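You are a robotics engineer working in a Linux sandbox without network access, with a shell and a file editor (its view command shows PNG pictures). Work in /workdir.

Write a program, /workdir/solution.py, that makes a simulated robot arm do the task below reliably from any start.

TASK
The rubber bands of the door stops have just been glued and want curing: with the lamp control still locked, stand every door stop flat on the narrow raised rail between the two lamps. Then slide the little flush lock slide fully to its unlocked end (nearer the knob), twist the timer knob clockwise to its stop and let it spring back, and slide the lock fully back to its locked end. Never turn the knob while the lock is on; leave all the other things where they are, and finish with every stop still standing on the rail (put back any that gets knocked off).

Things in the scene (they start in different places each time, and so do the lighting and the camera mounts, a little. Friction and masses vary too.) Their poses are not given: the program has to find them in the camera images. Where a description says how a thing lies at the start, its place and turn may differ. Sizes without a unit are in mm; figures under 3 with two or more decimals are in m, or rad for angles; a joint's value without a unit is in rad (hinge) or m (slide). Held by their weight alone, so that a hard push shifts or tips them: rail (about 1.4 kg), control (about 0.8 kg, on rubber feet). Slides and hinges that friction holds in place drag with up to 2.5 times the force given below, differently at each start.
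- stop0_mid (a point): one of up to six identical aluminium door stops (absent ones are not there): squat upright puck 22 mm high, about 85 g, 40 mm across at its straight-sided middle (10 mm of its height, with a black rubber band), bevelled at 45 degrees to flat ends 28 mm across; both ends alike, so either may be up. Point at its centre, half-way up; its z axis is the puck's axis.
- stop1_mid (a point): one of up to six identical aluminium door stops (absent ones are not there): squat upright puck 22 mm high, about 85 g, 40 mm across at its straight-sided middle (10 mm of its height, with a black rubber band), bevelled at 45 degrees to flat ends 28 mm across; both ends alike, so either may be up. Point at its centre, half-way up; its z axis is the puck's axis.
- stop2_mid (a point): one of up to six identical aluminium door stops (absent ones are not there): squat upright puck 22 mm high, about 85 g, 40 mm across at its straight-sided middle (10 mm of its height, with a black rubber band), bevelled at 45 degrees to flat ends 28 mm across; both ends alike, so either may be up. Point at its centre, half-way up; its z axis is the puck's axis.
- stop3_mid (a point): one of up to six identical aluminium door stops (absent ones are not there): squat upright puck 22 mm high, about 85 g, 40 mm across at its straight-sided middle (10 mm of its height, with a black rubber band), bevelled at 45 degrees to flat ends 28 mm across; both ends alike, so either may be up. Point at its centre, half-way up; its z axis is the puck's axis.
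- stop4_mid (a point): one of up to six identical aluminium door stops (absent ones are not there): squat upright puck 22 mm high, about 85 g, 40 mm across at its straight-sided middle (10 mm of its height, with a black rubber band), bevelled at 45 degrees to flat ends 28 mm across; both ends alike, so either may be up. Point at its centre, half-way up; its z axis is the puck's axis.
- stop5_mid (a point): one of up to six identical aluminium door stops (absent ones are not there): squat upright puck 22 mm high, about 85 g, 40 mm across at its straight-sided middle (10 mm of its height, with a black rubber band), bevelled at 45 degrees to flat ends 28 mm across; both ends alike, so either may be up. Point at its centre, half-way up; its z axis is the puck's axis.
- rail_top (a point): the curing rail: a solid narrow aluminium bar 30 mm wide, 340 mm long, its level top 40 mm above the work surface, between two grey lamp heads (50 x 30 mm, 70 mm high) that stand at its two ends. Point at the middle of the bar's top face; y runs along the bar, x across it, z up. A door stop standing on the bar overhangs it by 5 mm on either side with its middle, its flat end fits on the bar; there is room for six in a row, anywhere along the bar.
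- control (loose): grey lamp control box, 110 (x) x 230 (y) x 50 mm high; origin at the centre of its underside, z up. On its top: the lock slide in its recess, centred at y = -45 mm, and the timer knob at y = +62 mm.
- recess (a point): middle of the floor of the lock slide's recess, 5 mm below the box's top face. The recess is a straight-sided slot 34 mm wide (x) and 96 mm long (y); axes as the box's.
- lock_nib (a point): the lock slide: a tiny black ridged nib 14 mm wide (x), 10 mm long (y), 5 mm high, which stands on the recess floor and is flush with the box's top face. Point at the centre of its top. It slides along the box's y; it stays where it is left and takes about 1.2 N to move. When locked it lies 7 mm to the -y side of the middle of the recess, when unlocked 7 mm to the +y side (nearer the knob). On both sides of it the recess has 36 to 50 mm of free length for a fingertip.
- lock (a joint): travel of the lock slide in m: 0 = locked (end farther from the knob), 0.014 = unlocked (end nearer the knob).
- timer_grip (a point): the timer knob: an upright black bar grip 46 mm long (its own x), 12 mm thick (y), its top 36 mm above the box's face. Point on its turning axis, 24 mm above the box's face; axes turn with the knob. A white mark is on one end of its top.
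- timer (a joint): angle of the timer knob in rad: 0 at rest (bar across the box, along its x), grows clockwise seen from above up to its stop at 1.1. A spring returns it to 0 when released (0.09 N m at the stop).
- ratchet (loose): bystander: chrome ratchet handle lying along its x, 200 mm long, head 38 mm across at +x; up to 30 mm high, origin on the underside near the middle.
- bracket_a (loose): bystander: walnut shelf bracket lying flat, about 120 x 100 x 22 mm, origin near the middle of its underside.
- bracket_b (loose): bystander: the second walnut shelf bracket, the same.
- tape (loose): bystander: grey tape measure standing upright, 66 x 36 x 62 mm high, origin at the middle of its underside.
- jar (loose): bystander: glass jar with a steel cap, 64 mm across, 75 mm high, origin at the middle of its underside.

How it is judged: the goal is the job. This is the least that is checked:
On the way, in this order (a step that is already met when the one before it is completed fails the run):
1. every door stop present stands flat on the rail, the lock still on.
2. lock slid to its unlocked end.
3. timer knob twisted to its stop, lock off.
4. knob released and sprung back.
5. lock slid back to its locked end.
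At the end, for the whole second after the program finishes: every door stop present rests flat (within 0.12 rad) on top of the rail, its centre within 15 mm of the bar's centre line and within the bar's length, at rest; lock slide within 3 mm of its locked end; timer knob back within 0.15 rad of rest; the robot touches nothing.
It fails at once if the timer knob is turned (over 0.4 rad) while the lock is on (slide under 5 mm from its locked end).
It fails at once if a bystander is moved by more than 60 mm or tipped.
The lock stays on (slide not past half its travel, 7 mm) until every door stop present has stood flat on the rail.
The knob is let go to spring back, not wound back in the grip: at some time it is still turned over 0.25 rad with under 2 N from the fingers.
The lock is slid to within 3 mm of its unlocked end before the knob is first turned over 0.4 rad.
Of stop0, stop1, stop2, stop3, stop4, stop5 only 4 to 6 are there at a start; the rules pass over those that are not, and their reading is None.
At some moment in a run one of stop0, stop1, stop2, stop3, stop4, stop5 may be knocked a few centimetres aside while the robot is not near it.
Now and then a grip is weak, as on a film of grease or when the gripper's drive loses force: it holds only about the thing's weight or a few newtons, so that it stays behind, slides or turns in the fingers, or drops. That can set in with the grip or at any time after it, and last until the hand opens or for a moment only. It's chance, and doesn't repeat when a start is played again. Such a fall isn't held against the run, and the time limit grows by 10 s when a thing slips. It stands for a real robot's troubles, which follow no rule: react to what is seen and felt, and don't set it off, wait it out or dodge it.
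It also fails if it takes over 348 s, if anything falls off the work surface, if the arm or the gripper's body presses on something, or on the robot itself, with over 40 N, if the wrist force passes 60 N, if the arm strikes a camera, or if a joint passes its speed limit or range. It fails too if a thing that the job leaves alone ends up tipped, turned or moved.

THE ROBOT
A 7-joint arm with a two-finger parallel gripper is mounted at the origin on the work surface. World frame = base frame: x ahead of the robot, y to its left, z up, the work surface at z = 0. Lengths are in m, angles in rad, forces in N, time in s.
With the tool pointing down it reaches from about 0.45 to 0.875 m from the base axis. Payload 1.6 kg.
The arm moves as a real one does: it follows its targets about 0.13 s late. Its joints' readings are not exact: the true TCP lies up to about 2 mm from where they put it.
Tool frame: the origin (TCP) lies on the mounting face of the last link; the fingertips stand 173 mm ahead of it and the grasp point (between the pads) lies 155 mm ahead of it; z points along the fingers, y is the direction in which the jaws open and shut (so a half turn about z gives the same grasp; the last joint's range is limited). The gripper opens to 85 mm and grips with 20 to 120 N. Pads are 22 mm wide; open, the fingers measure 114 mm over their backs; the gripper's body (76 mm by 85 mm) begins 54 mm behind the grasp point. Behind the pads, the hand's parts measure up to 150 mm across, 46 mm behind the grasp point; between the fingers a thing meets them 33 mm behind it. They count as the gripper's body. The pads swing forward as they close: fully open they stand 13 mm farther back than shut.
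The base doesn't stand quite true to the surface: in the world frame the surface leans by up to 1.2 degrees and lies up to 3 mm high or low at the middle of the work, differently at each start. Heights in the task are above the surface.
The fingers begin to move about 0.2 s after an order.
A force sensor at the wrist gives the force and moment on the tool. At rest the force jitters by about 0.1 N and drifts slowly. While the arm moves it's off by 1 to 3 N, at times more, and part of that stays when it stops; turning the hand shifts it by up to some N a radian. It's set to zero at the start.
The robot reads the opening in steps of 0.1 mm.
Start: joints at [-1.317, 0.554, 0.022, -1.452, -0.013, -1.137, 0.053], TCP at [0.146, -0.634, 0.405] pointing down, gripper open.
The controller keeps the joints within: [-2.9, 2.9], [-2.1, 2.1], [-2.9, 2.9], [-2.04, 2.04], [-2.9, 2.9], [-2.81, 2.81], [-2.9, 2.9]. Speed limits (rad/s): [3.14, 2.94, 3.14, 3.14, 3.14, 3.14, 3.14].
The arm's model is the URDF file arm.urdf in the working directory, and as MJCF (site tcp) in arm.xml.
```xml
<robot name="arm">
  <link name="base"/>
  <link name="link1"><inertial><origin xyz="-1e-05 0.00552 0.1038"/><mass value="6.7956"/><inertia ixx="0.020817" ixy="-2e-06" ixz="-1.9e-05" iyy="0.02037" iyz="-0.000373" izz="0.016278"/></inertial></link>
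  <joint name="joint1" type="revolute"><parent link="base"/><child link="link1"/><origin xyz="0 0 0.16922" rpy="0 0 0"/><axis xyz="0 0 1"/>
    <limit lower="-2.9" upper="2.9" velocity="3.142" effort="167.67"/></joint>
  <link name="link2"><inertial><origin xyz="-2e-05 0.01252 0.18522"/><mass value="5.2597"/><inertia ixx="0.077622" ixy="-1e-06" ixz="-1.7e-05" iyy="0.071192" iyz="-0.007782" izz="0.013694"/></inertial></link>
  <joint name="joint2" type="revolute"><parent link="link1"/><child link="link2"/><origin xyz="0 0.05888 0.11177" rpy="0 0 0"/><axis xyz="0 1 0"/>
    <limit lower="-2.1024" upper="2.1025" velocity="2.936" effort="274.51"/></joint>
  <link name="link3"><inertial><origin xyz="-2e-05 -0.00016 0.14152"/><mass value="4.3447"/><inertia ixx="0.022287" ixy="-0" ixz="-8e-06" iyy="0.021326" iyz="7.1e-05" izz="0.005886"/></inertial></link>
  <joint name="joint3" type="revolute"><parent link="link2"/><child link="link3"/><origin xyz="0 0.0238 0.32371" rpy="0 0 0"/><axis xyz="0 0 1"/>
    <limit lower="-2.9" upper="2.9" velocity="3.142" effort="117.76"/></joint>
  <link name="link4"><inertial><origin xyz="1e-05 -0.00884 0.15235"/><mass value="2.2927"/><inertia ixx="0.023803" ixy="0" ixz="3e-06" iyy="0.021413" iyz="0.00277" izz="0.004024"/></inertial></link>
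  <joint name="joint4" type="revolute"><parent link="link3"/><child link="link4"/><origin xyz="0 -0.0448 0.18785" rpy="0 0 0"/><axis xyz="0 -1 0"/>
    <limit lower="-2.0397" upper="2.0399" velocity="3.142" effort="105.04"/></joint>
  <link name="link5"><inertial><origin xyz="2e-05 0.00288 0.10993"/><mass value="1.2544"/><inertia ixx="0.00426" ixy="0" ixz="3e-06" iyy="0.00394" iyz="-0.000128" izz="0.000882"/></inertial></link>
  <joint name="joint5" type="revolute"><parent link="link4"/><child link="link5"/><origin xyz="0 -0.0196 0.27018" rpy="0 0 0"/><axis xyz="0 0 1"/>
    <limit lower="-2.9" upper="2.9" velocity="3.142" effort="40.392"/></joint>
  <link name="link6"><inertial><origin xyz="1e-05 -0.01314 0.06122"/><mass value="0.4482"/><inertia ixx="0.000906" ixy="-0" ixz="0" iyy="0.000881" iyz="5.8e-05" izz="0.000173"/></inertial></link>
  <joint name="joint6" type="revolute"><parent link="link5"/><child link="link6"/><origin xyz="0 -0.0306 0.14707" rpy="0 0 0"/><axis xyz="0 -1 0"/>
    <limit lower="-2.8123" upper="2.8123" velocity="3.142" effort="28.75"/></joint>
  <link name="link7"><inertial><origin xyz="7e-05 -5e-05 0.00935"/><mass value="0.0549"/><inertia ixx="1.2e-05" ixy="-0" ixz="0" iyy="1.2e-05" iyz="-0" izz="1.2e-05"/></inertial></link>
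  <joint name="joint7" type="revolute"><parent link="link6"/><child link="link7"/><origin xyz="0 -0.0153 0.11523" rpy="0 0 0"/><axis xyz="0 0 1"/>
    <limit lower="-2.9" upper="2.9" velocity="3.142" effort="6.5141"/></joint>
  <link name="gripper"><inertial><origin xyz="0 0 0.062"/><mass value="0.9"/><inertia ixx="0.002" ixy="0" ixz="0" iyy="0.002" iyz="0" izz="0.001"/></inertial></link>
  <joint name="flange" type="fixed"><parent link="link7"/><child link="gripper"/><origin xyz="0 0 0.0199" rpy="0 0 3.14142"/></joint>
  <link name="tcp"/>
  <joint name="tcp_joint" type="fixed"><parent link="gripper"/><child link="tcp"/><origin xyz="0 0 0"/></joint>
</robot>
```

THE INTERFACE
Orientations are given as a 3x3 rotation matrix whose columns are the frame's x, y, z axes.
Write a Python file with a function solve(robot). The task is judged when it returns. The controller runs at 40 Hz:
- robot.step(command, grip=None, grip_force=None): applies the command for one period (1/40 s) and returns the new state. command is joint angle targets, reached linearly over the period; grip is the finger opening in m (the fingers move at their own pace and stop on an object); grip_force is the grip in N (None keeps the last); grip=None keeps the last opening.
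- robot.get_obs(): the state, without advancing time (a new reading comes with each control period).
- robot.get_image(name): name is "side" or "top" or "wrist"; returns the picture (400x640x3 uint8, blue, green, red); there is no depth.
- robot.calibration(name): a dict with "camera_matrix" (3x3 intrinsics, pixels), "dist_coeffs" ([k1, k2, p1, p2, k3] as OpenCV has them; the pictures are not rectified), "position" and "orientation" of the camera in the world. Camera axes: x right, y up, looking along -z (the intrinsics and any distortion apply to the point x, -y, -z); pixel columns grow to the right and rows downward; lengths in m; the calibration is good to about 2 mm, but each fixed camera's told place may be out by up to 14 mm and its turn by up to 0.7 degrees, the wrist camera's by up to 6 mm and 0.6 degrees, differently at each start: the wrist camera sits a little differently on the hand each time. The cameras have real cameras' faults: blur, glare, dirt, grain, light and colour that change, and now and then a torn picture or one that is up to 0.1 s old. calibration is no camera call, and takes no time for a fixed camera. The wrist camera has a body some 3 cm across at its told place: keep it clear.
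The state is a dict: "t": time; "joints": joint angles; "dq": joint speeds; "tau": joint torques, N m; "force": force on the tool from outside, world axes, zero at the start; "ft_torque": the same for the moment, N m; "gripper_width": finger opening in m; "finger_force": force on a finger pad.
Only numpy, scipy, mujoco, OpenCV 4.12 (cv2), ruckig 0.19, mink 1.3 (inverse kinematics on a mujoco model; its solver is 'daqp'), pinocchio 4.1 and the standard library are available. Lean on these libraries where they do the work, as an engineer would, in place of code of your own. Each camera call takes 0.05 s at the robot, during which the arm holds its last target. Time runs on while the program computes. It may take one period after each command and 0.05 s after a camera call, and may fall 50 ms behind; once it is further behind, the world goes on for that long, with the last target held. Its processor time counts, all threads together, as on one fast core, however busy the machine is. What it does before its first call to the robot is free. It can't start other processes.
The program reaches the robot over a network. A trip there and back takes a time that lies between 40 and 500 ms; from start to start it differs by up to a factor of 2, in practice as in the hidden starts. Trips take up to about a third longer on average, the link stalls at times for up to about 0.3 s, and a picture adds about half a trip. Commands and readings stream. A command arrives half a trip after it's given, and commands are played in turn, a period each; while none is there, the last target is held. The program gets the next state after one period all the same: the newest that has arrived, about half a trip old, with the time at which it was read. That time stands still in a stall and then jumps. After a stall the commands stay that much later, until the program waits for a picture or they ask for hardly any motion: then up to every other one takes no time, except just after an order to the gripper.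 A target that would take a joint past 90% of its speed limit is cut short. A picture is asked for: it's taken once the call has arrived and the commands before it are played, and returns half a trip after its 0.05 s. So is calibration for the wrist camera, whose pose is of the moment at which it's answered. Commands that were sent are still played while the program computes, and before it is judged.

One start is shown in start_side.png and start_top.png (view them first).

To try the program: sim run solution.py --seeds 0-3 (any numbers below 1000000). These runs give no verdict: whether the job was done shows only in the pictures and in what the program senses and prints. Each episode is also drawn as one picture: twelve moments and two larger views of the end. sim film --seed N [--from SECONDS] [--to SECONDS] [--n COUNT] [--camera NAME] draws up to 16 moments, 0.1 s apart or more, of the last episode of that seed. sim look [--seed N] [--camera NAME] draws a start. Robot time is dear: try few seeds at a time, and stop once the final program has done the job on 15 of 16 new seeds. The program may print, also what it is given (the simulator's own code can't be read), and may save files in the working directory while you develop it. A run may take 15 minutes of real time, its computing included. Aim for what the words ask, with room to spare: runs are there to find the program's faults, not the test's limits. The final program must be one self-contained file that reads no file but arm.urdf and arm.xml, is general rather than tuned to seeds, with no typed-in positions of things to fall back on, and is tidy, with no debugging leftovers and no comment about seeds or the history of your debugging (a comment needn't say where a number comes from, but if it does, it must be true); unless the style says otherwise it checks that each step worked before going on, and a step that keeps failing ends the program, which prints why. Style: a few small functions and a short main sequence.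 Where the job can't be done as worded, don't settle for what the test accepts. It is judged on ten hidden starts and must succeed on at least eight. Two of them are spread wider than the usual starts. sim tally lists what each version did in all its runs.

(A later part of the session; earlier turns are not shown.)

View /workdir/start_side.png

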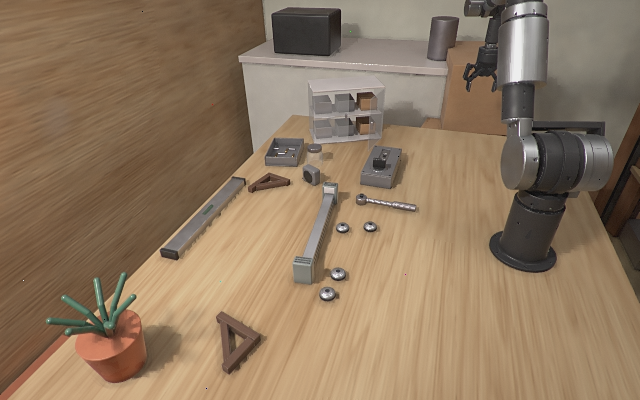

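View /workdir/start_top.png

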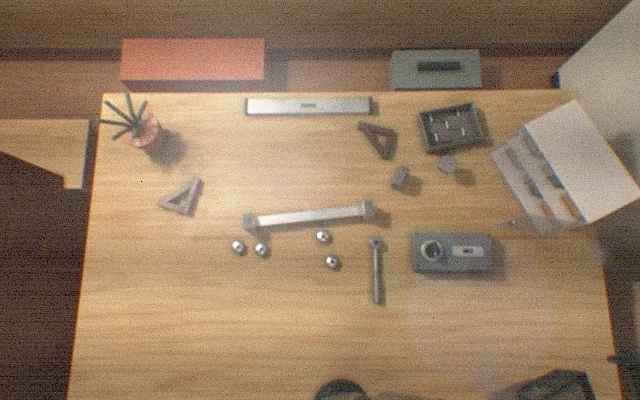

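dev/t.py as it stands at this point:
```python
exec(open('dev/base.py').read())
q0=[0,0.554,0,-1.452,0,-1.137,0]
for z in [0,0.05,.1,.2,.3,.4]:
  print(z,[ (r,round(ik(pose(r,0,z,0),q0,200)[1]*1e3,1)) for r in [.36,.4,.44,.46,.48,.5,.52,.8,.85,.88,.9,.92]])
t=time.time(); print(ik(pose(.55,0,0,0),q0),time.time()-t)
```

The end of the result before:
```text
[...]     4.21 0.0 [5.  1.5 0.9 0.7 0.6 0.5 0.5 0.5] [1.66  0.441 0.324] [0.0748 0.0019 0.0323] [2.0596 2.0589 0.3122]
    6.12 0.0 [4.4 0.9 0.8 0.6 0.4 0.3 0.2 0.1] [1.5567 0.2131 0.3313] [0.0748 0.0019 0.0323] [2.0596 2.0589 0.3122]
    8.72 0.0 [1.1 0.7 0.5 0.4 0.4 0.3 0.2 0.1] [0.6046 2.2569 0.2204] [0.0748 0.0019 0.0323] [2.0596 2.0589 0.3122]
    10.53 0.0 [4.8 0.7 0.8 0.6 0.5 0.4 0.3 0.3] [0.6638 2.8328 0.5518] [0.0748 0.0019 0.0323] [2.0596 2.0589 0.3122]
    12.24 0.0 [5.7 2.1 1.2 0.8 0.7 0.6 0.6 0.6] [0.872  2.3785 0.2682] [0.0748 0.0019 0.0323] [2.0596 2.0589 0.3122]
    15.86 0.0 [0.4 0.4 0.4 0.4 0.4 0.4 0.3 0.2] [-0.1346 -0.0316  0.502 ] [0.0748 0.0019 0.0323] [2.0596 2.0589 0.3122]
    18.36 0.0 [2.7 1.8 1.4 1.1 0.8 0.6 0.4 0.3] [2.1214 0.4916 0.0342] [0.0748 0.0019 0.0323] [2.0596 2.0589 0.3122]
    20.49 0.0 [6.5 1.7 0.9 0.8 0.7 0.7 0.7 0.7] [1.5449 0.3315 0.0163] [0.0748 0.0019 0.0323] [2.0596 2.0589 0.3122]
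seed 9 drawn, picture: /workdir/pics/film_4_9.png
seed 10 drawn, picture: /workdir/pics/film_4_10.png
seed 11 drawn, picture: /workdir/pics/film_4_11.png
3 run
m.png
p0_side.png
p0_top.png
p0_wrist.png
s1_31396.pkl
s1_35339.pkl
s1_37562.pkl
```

```bash
cd /workdir; python -c "
import cv2,numpy as np,pickle,glob
for k,f in enumerate(sorted(glob.glob('data/s1_*'))):
  fx,r=pickle.load(open(f,'rb')); I=[x[0] for x in r]; print(r[0][1])
  cv2.imwrite(f'data/m{k}.png',np.vstack([np.hstack(I[i*3:i*3+3]) for i in range(3)]))"
```

View /workdir/data/m0.png

View /workdir/data/m1.png

View /workdir/data/m2.png

```text
{'camera_matrix': array([[360.33333333,   0.        , 320.33333333],
       [  0.        , 360.16666667, 199.83333333],
       [  0.        ,   0.        ,   1.        ]]), 'dist_coeffs': array([-0.028 ,  0.0185,  0.    ,  0.    ,  0.    ]), 'position': array([ 0.57458382, -0.35237165,  0.44045621]), 'orientation': array([[-3.11296667e-04,  9.54853432e-01,  2.97077138e-01],
       [-9.99999923e-01, -3.67638263e-04,  1.33783484e-04],
       [ 2.36960542e-04, -2.97077074e-01,  9.54853474e-01]])}
{'camera_matrix': array([[360.33333333,   0.        , 320.33333333],
       [  0.        , 360.16666667, 199.83333333],
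       [  0.        ,   0.        ,   1.        ]]), 'dist_coeffs': array([-0.028 ,  0.0185,  0.    ,  0.    ,  0.    ]), 'position': array([ 0.5745742 , -0.35238497,  0.44045413]), 'orientation': array([[-3.13304184e-04,  9.54850207e-01,  2.97087503e-01],
       [-9.99999925e-01, -3.67342702e-04,  1.26067554e-04],
       [ 2.29508556e-04, -2.97087442e-01,  9.54850250e-01]])}
{'camera_matrix': array([[360.33333333,   0.        , 320.33333333],
       [  0.        , 360.16666667, 199.83333333],
       [  0.        ,   0.        ,   1.        ]]), 'dist_coeffs': array([-0.028 ,  0.0185,  0.    ,  0.    ,  0.    ]), 'position': array([ 0.57448324, -0.35231074,  0.44099568]), 'orientation': array([[-2.90816468e-04,  9.55055384e-01,  2.96427274e-01],
       [-9.99999734e-01, -4.75890505e-04,  5.52194121e-04],
       [ 6.68442893e-04, -2.96427034e-01,  9.55055269e-01]])}
```

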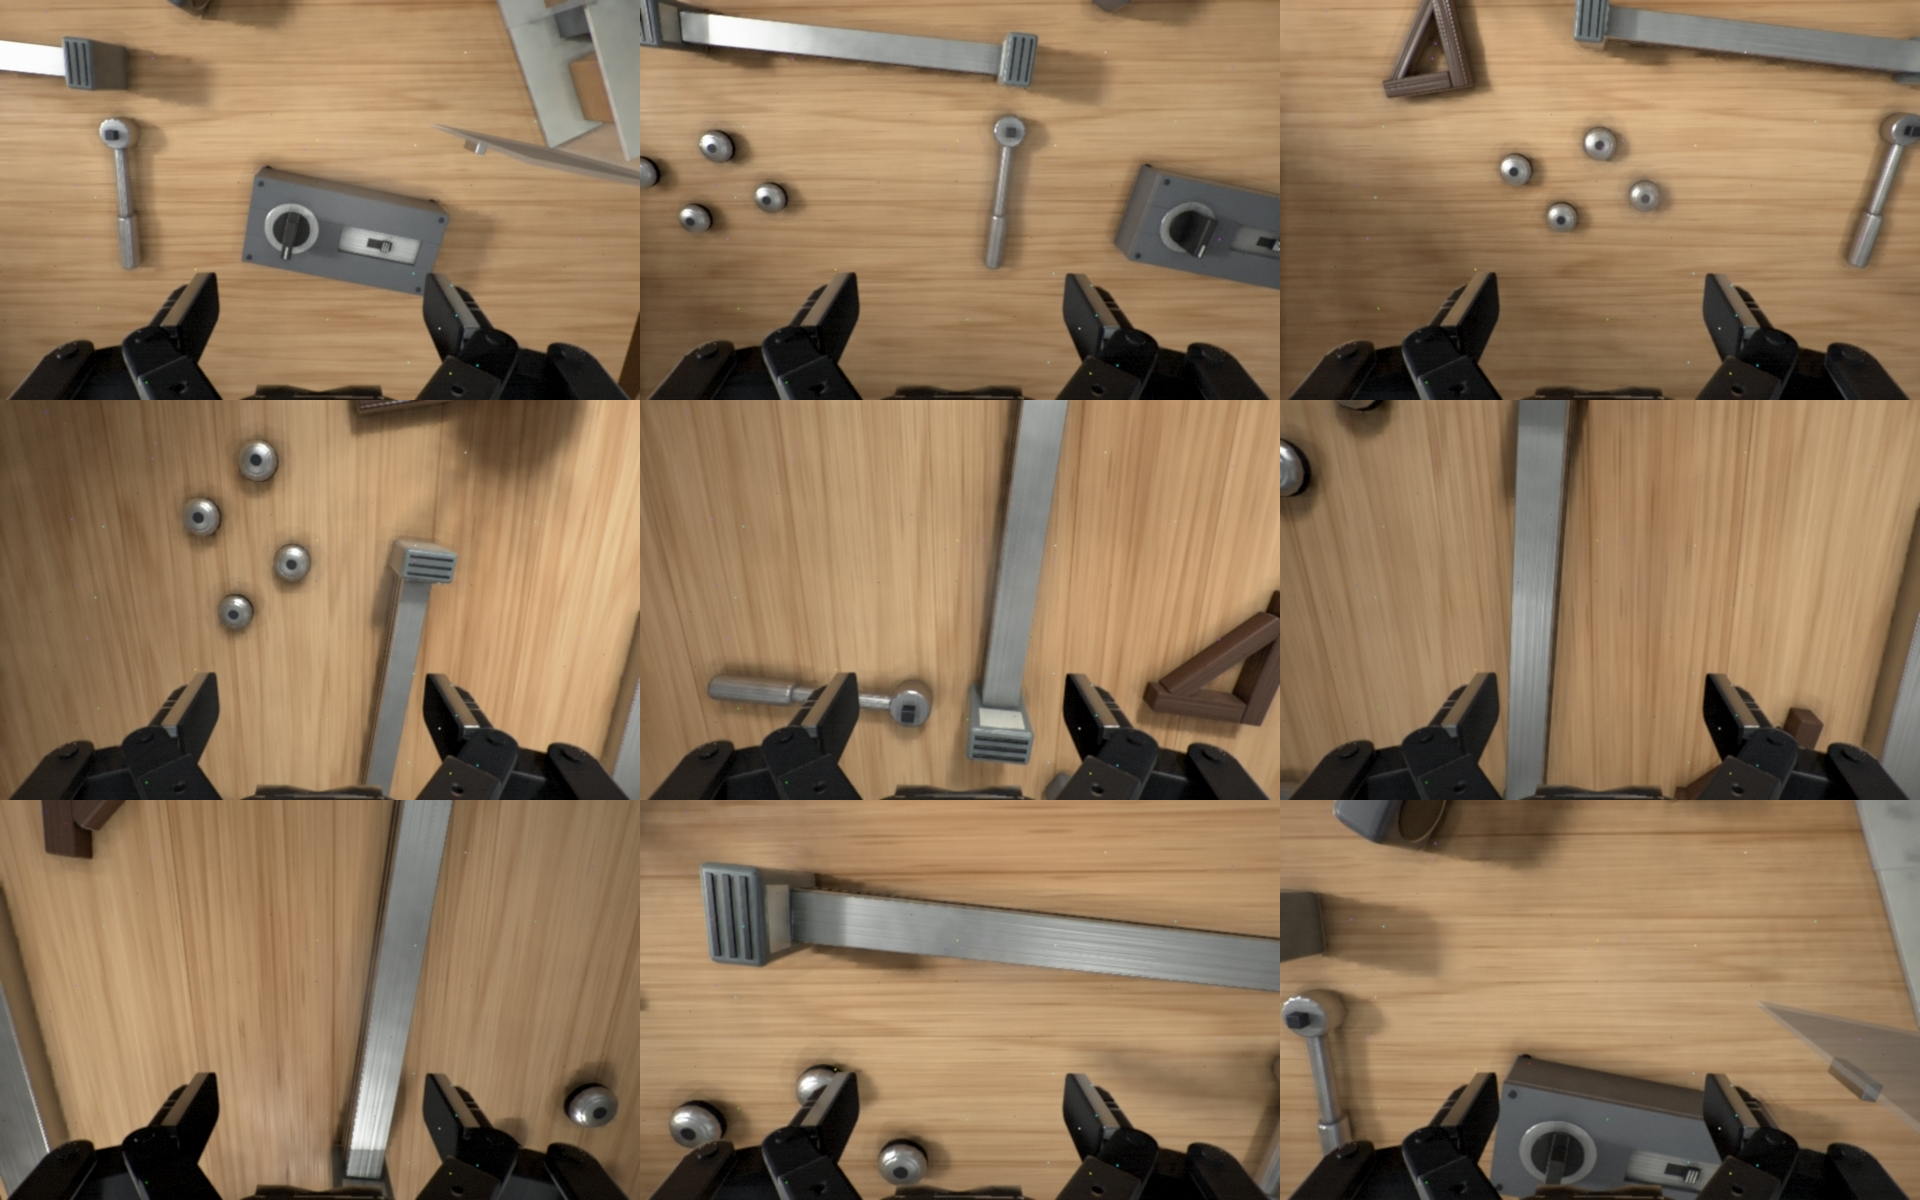

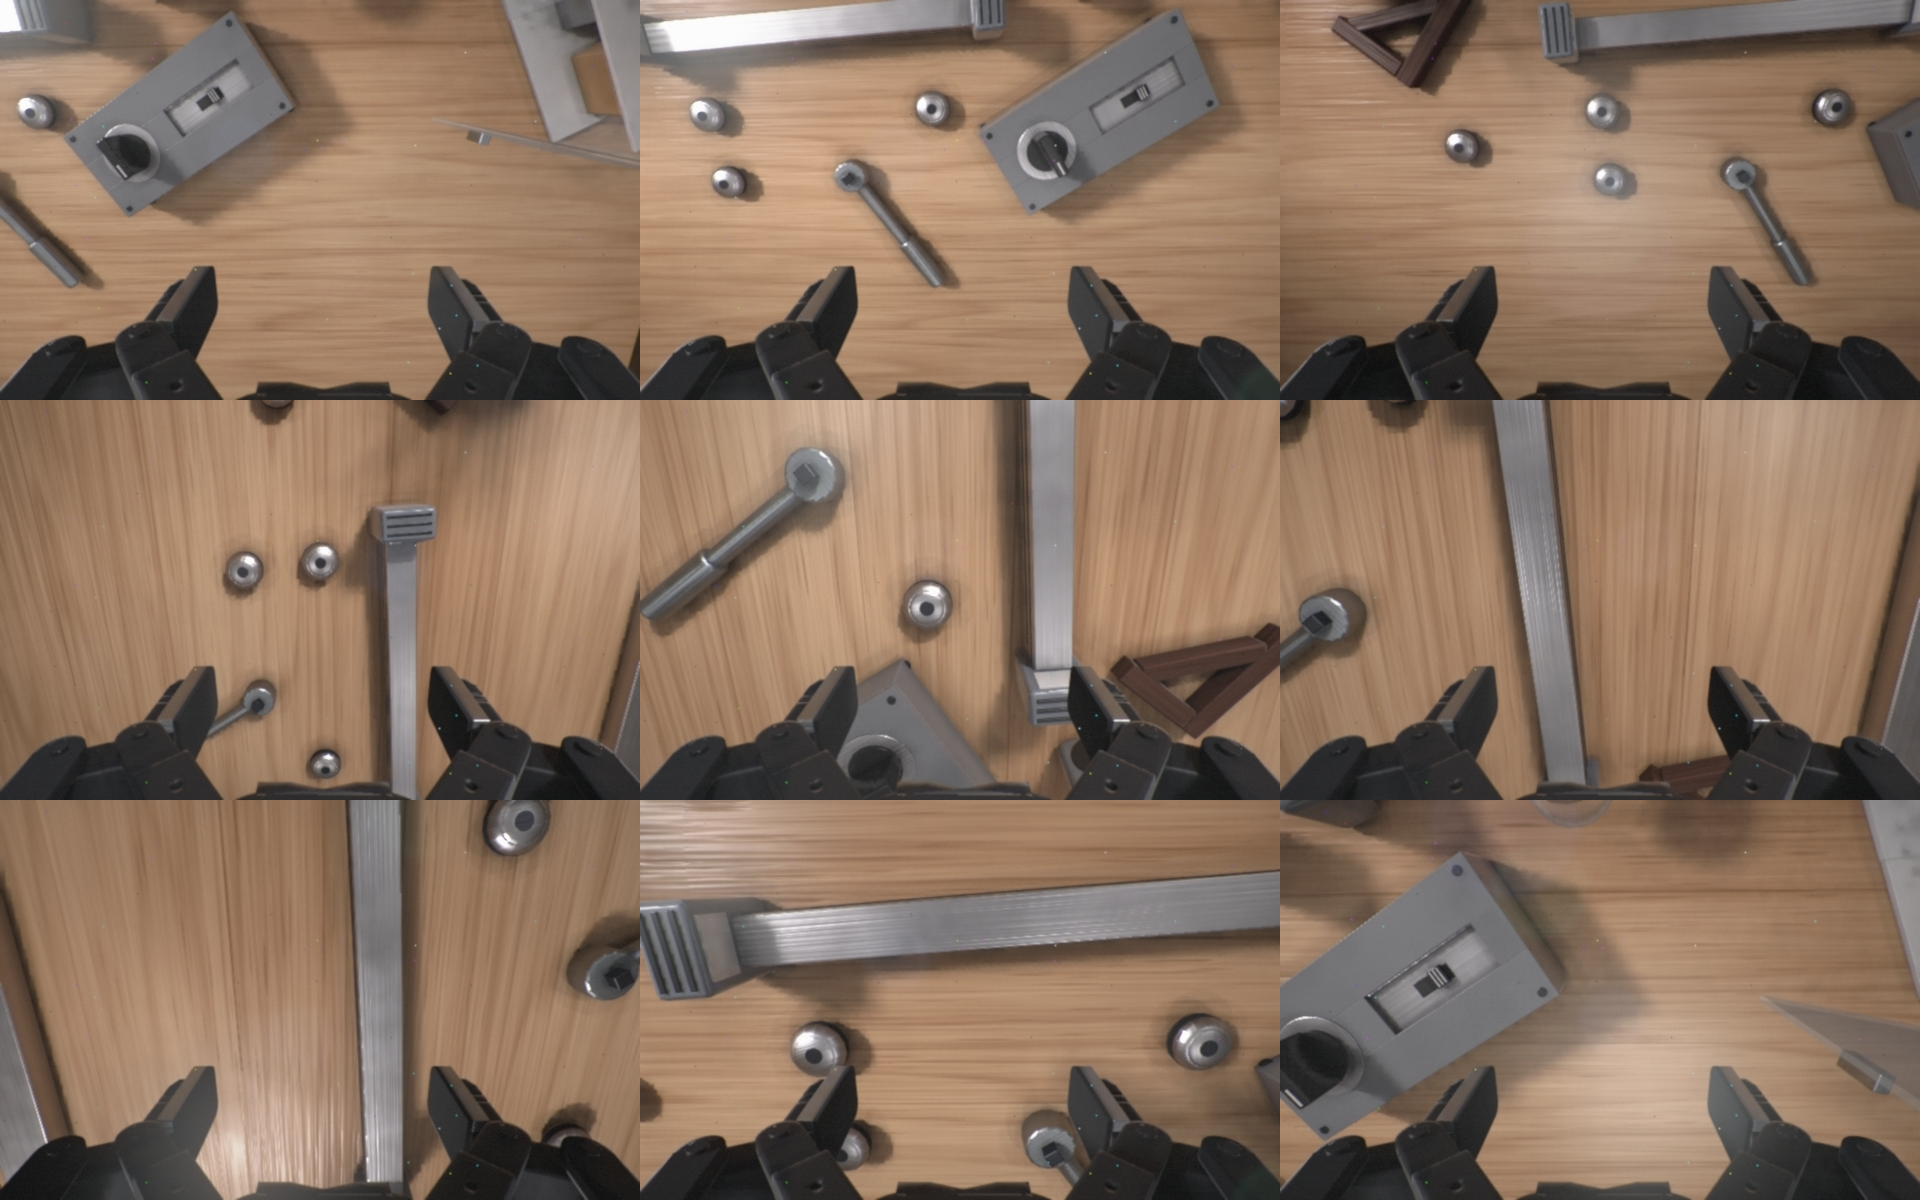

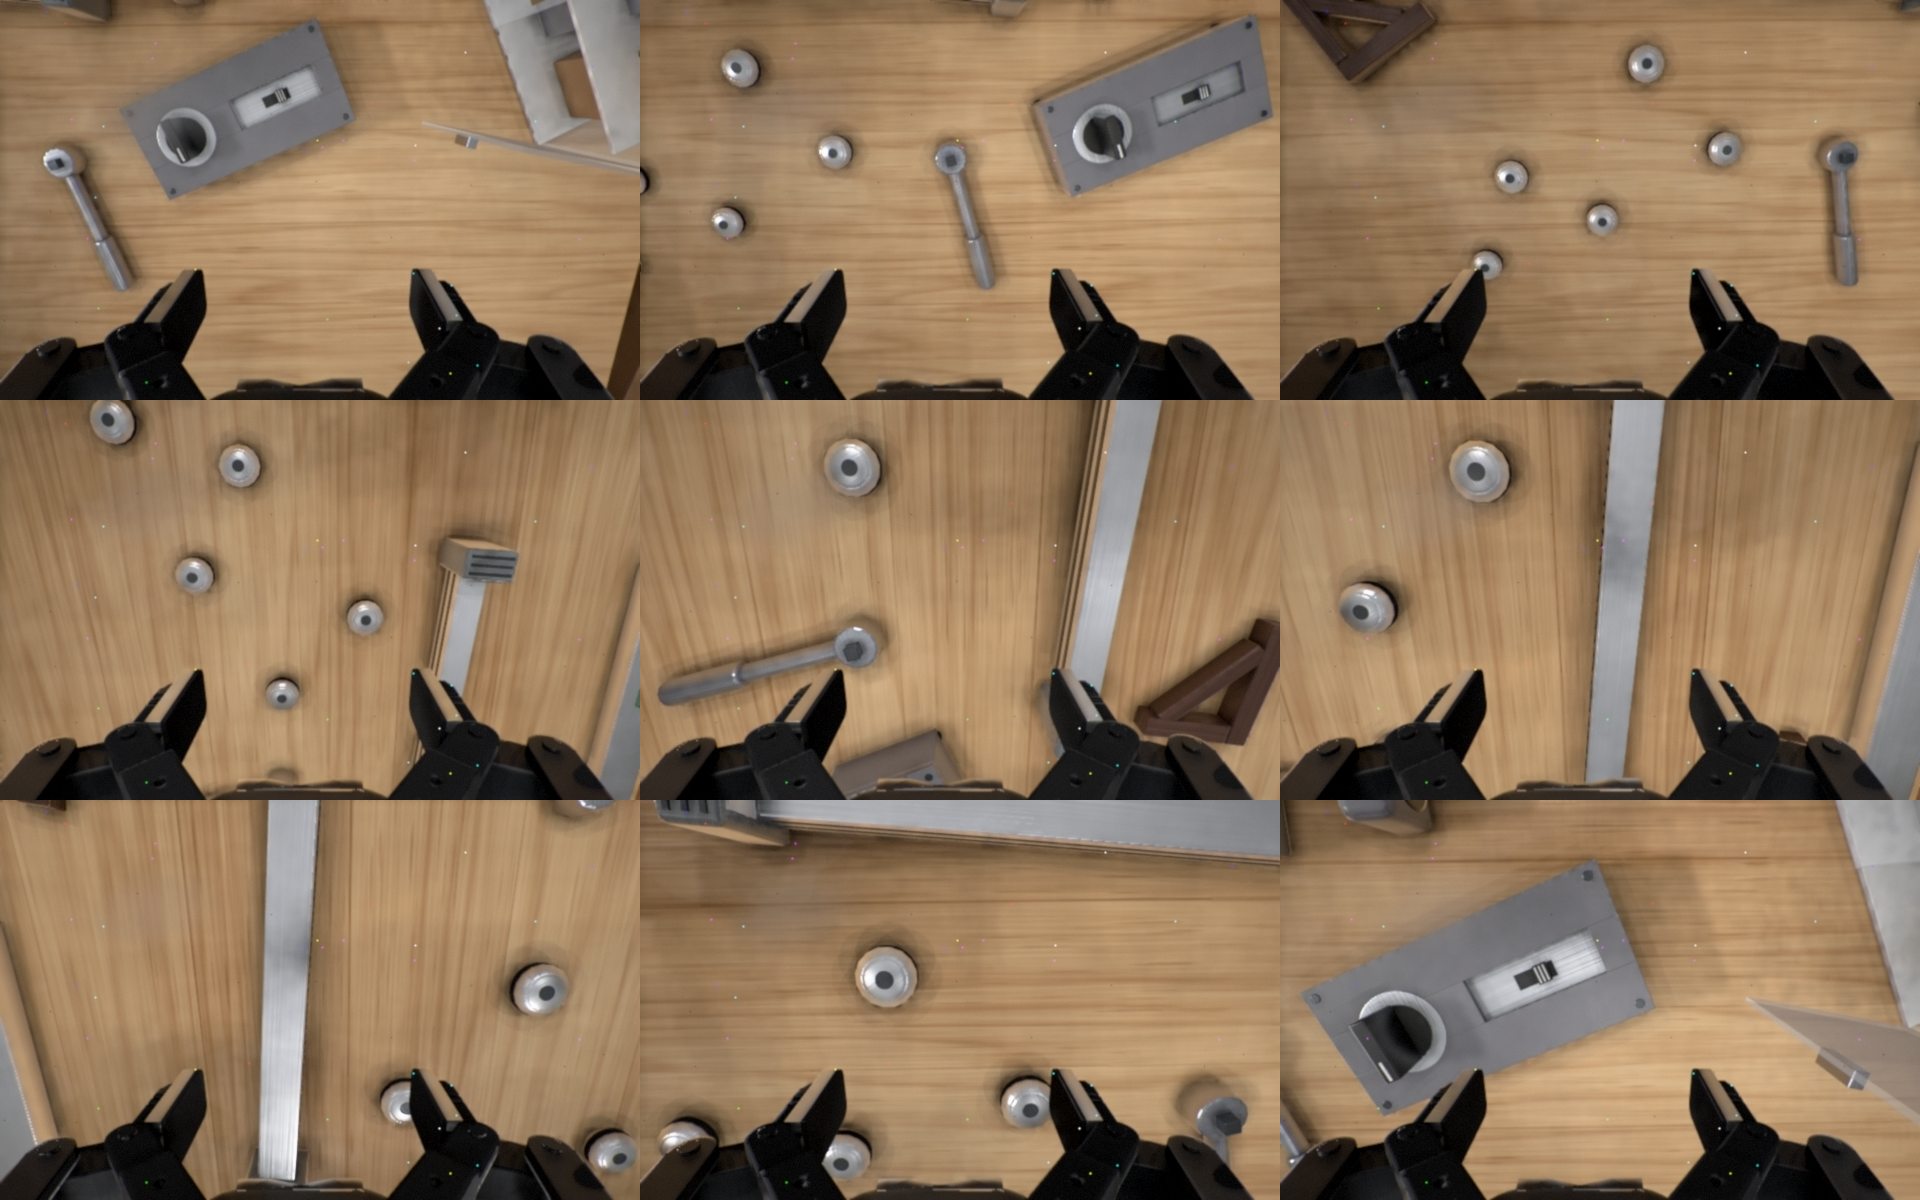

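```bash
cd /workdir; cat > dev/o.py <<'E'
exec(open('dev/base.py').read())
import glob
D=[pickle.load(open(f,'rb'))[1] for f in sorted(glob.glob('data/s1_*'))]
def ground(c,uv,z):
    n=cv2.undistortPoints(np.array([[uv]],float),c['camera_matrix'],c['dist_coeffs'])[0,0]; d=c['orientation']@[n[0],-n[1],-1]; return c['position']+d*(z-c['position'][2])/d[2]
def ortho(r,uv,z,yaw,w,h,res):
    im,c,o=r; p=ground(c,uv,z); u,v=np.meshgrid((np.arange(w)-(w-1)/2)*res,(np.arange(h)-(h-1)/2)*res)
    P=p+u[...,None]*[np.sin(yaw),-np.cos(yaw),0]+v[...,None]*[-np.cos(yaw),-np.sin(yaw),0]
    Q=(P-c['position'])@c['orientation']*[1,-1,-1]
    m=cv2.projectPoints(Q.reshape(-1,3),np.zeros(3),np.zeros(3),c['camera_matrix'],c['dist_coeffs'])[0].reshape(h,w,2).astype('f4')
    return cv2.remap(im,m,None,cv2.INTER_CUBIC)
a=[ortho(D[2][8],(200,188),.05,.42,1200,600,.0002),ortho(D[1][8],(100,200),.05,.6,1200,600,.0002)]
b=[ortho(D[2][7],(245,179),.022,0,300,300,.0002),ortho(D[1][4],(288,208),.022,0,300,300,.0002),ortho(D[1][4],(165,75),.03,0,300,300,.0002),ortho(D[2][4],(213,250),.03,0,300,300,.0002),
ortho(D[0][7],(92,115),.07,-.1,300,300,.0002),ortho(D[1][3],(410,125),.07,.1,300,300,.0002),ortho(D[0][2],(365,196),.022,0,300,300,.0002),ortho(D[0][1],(370,131),.03,0,300,300,.0002)]
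cv2.imwrite('data/m.png',np.hstack([np.vstack(a),np.vstack([np.hstack(b[i:i+2]) for i in range(0,8,2)])]))
E
python dev/o.py
```

View /workdir/data/m.png

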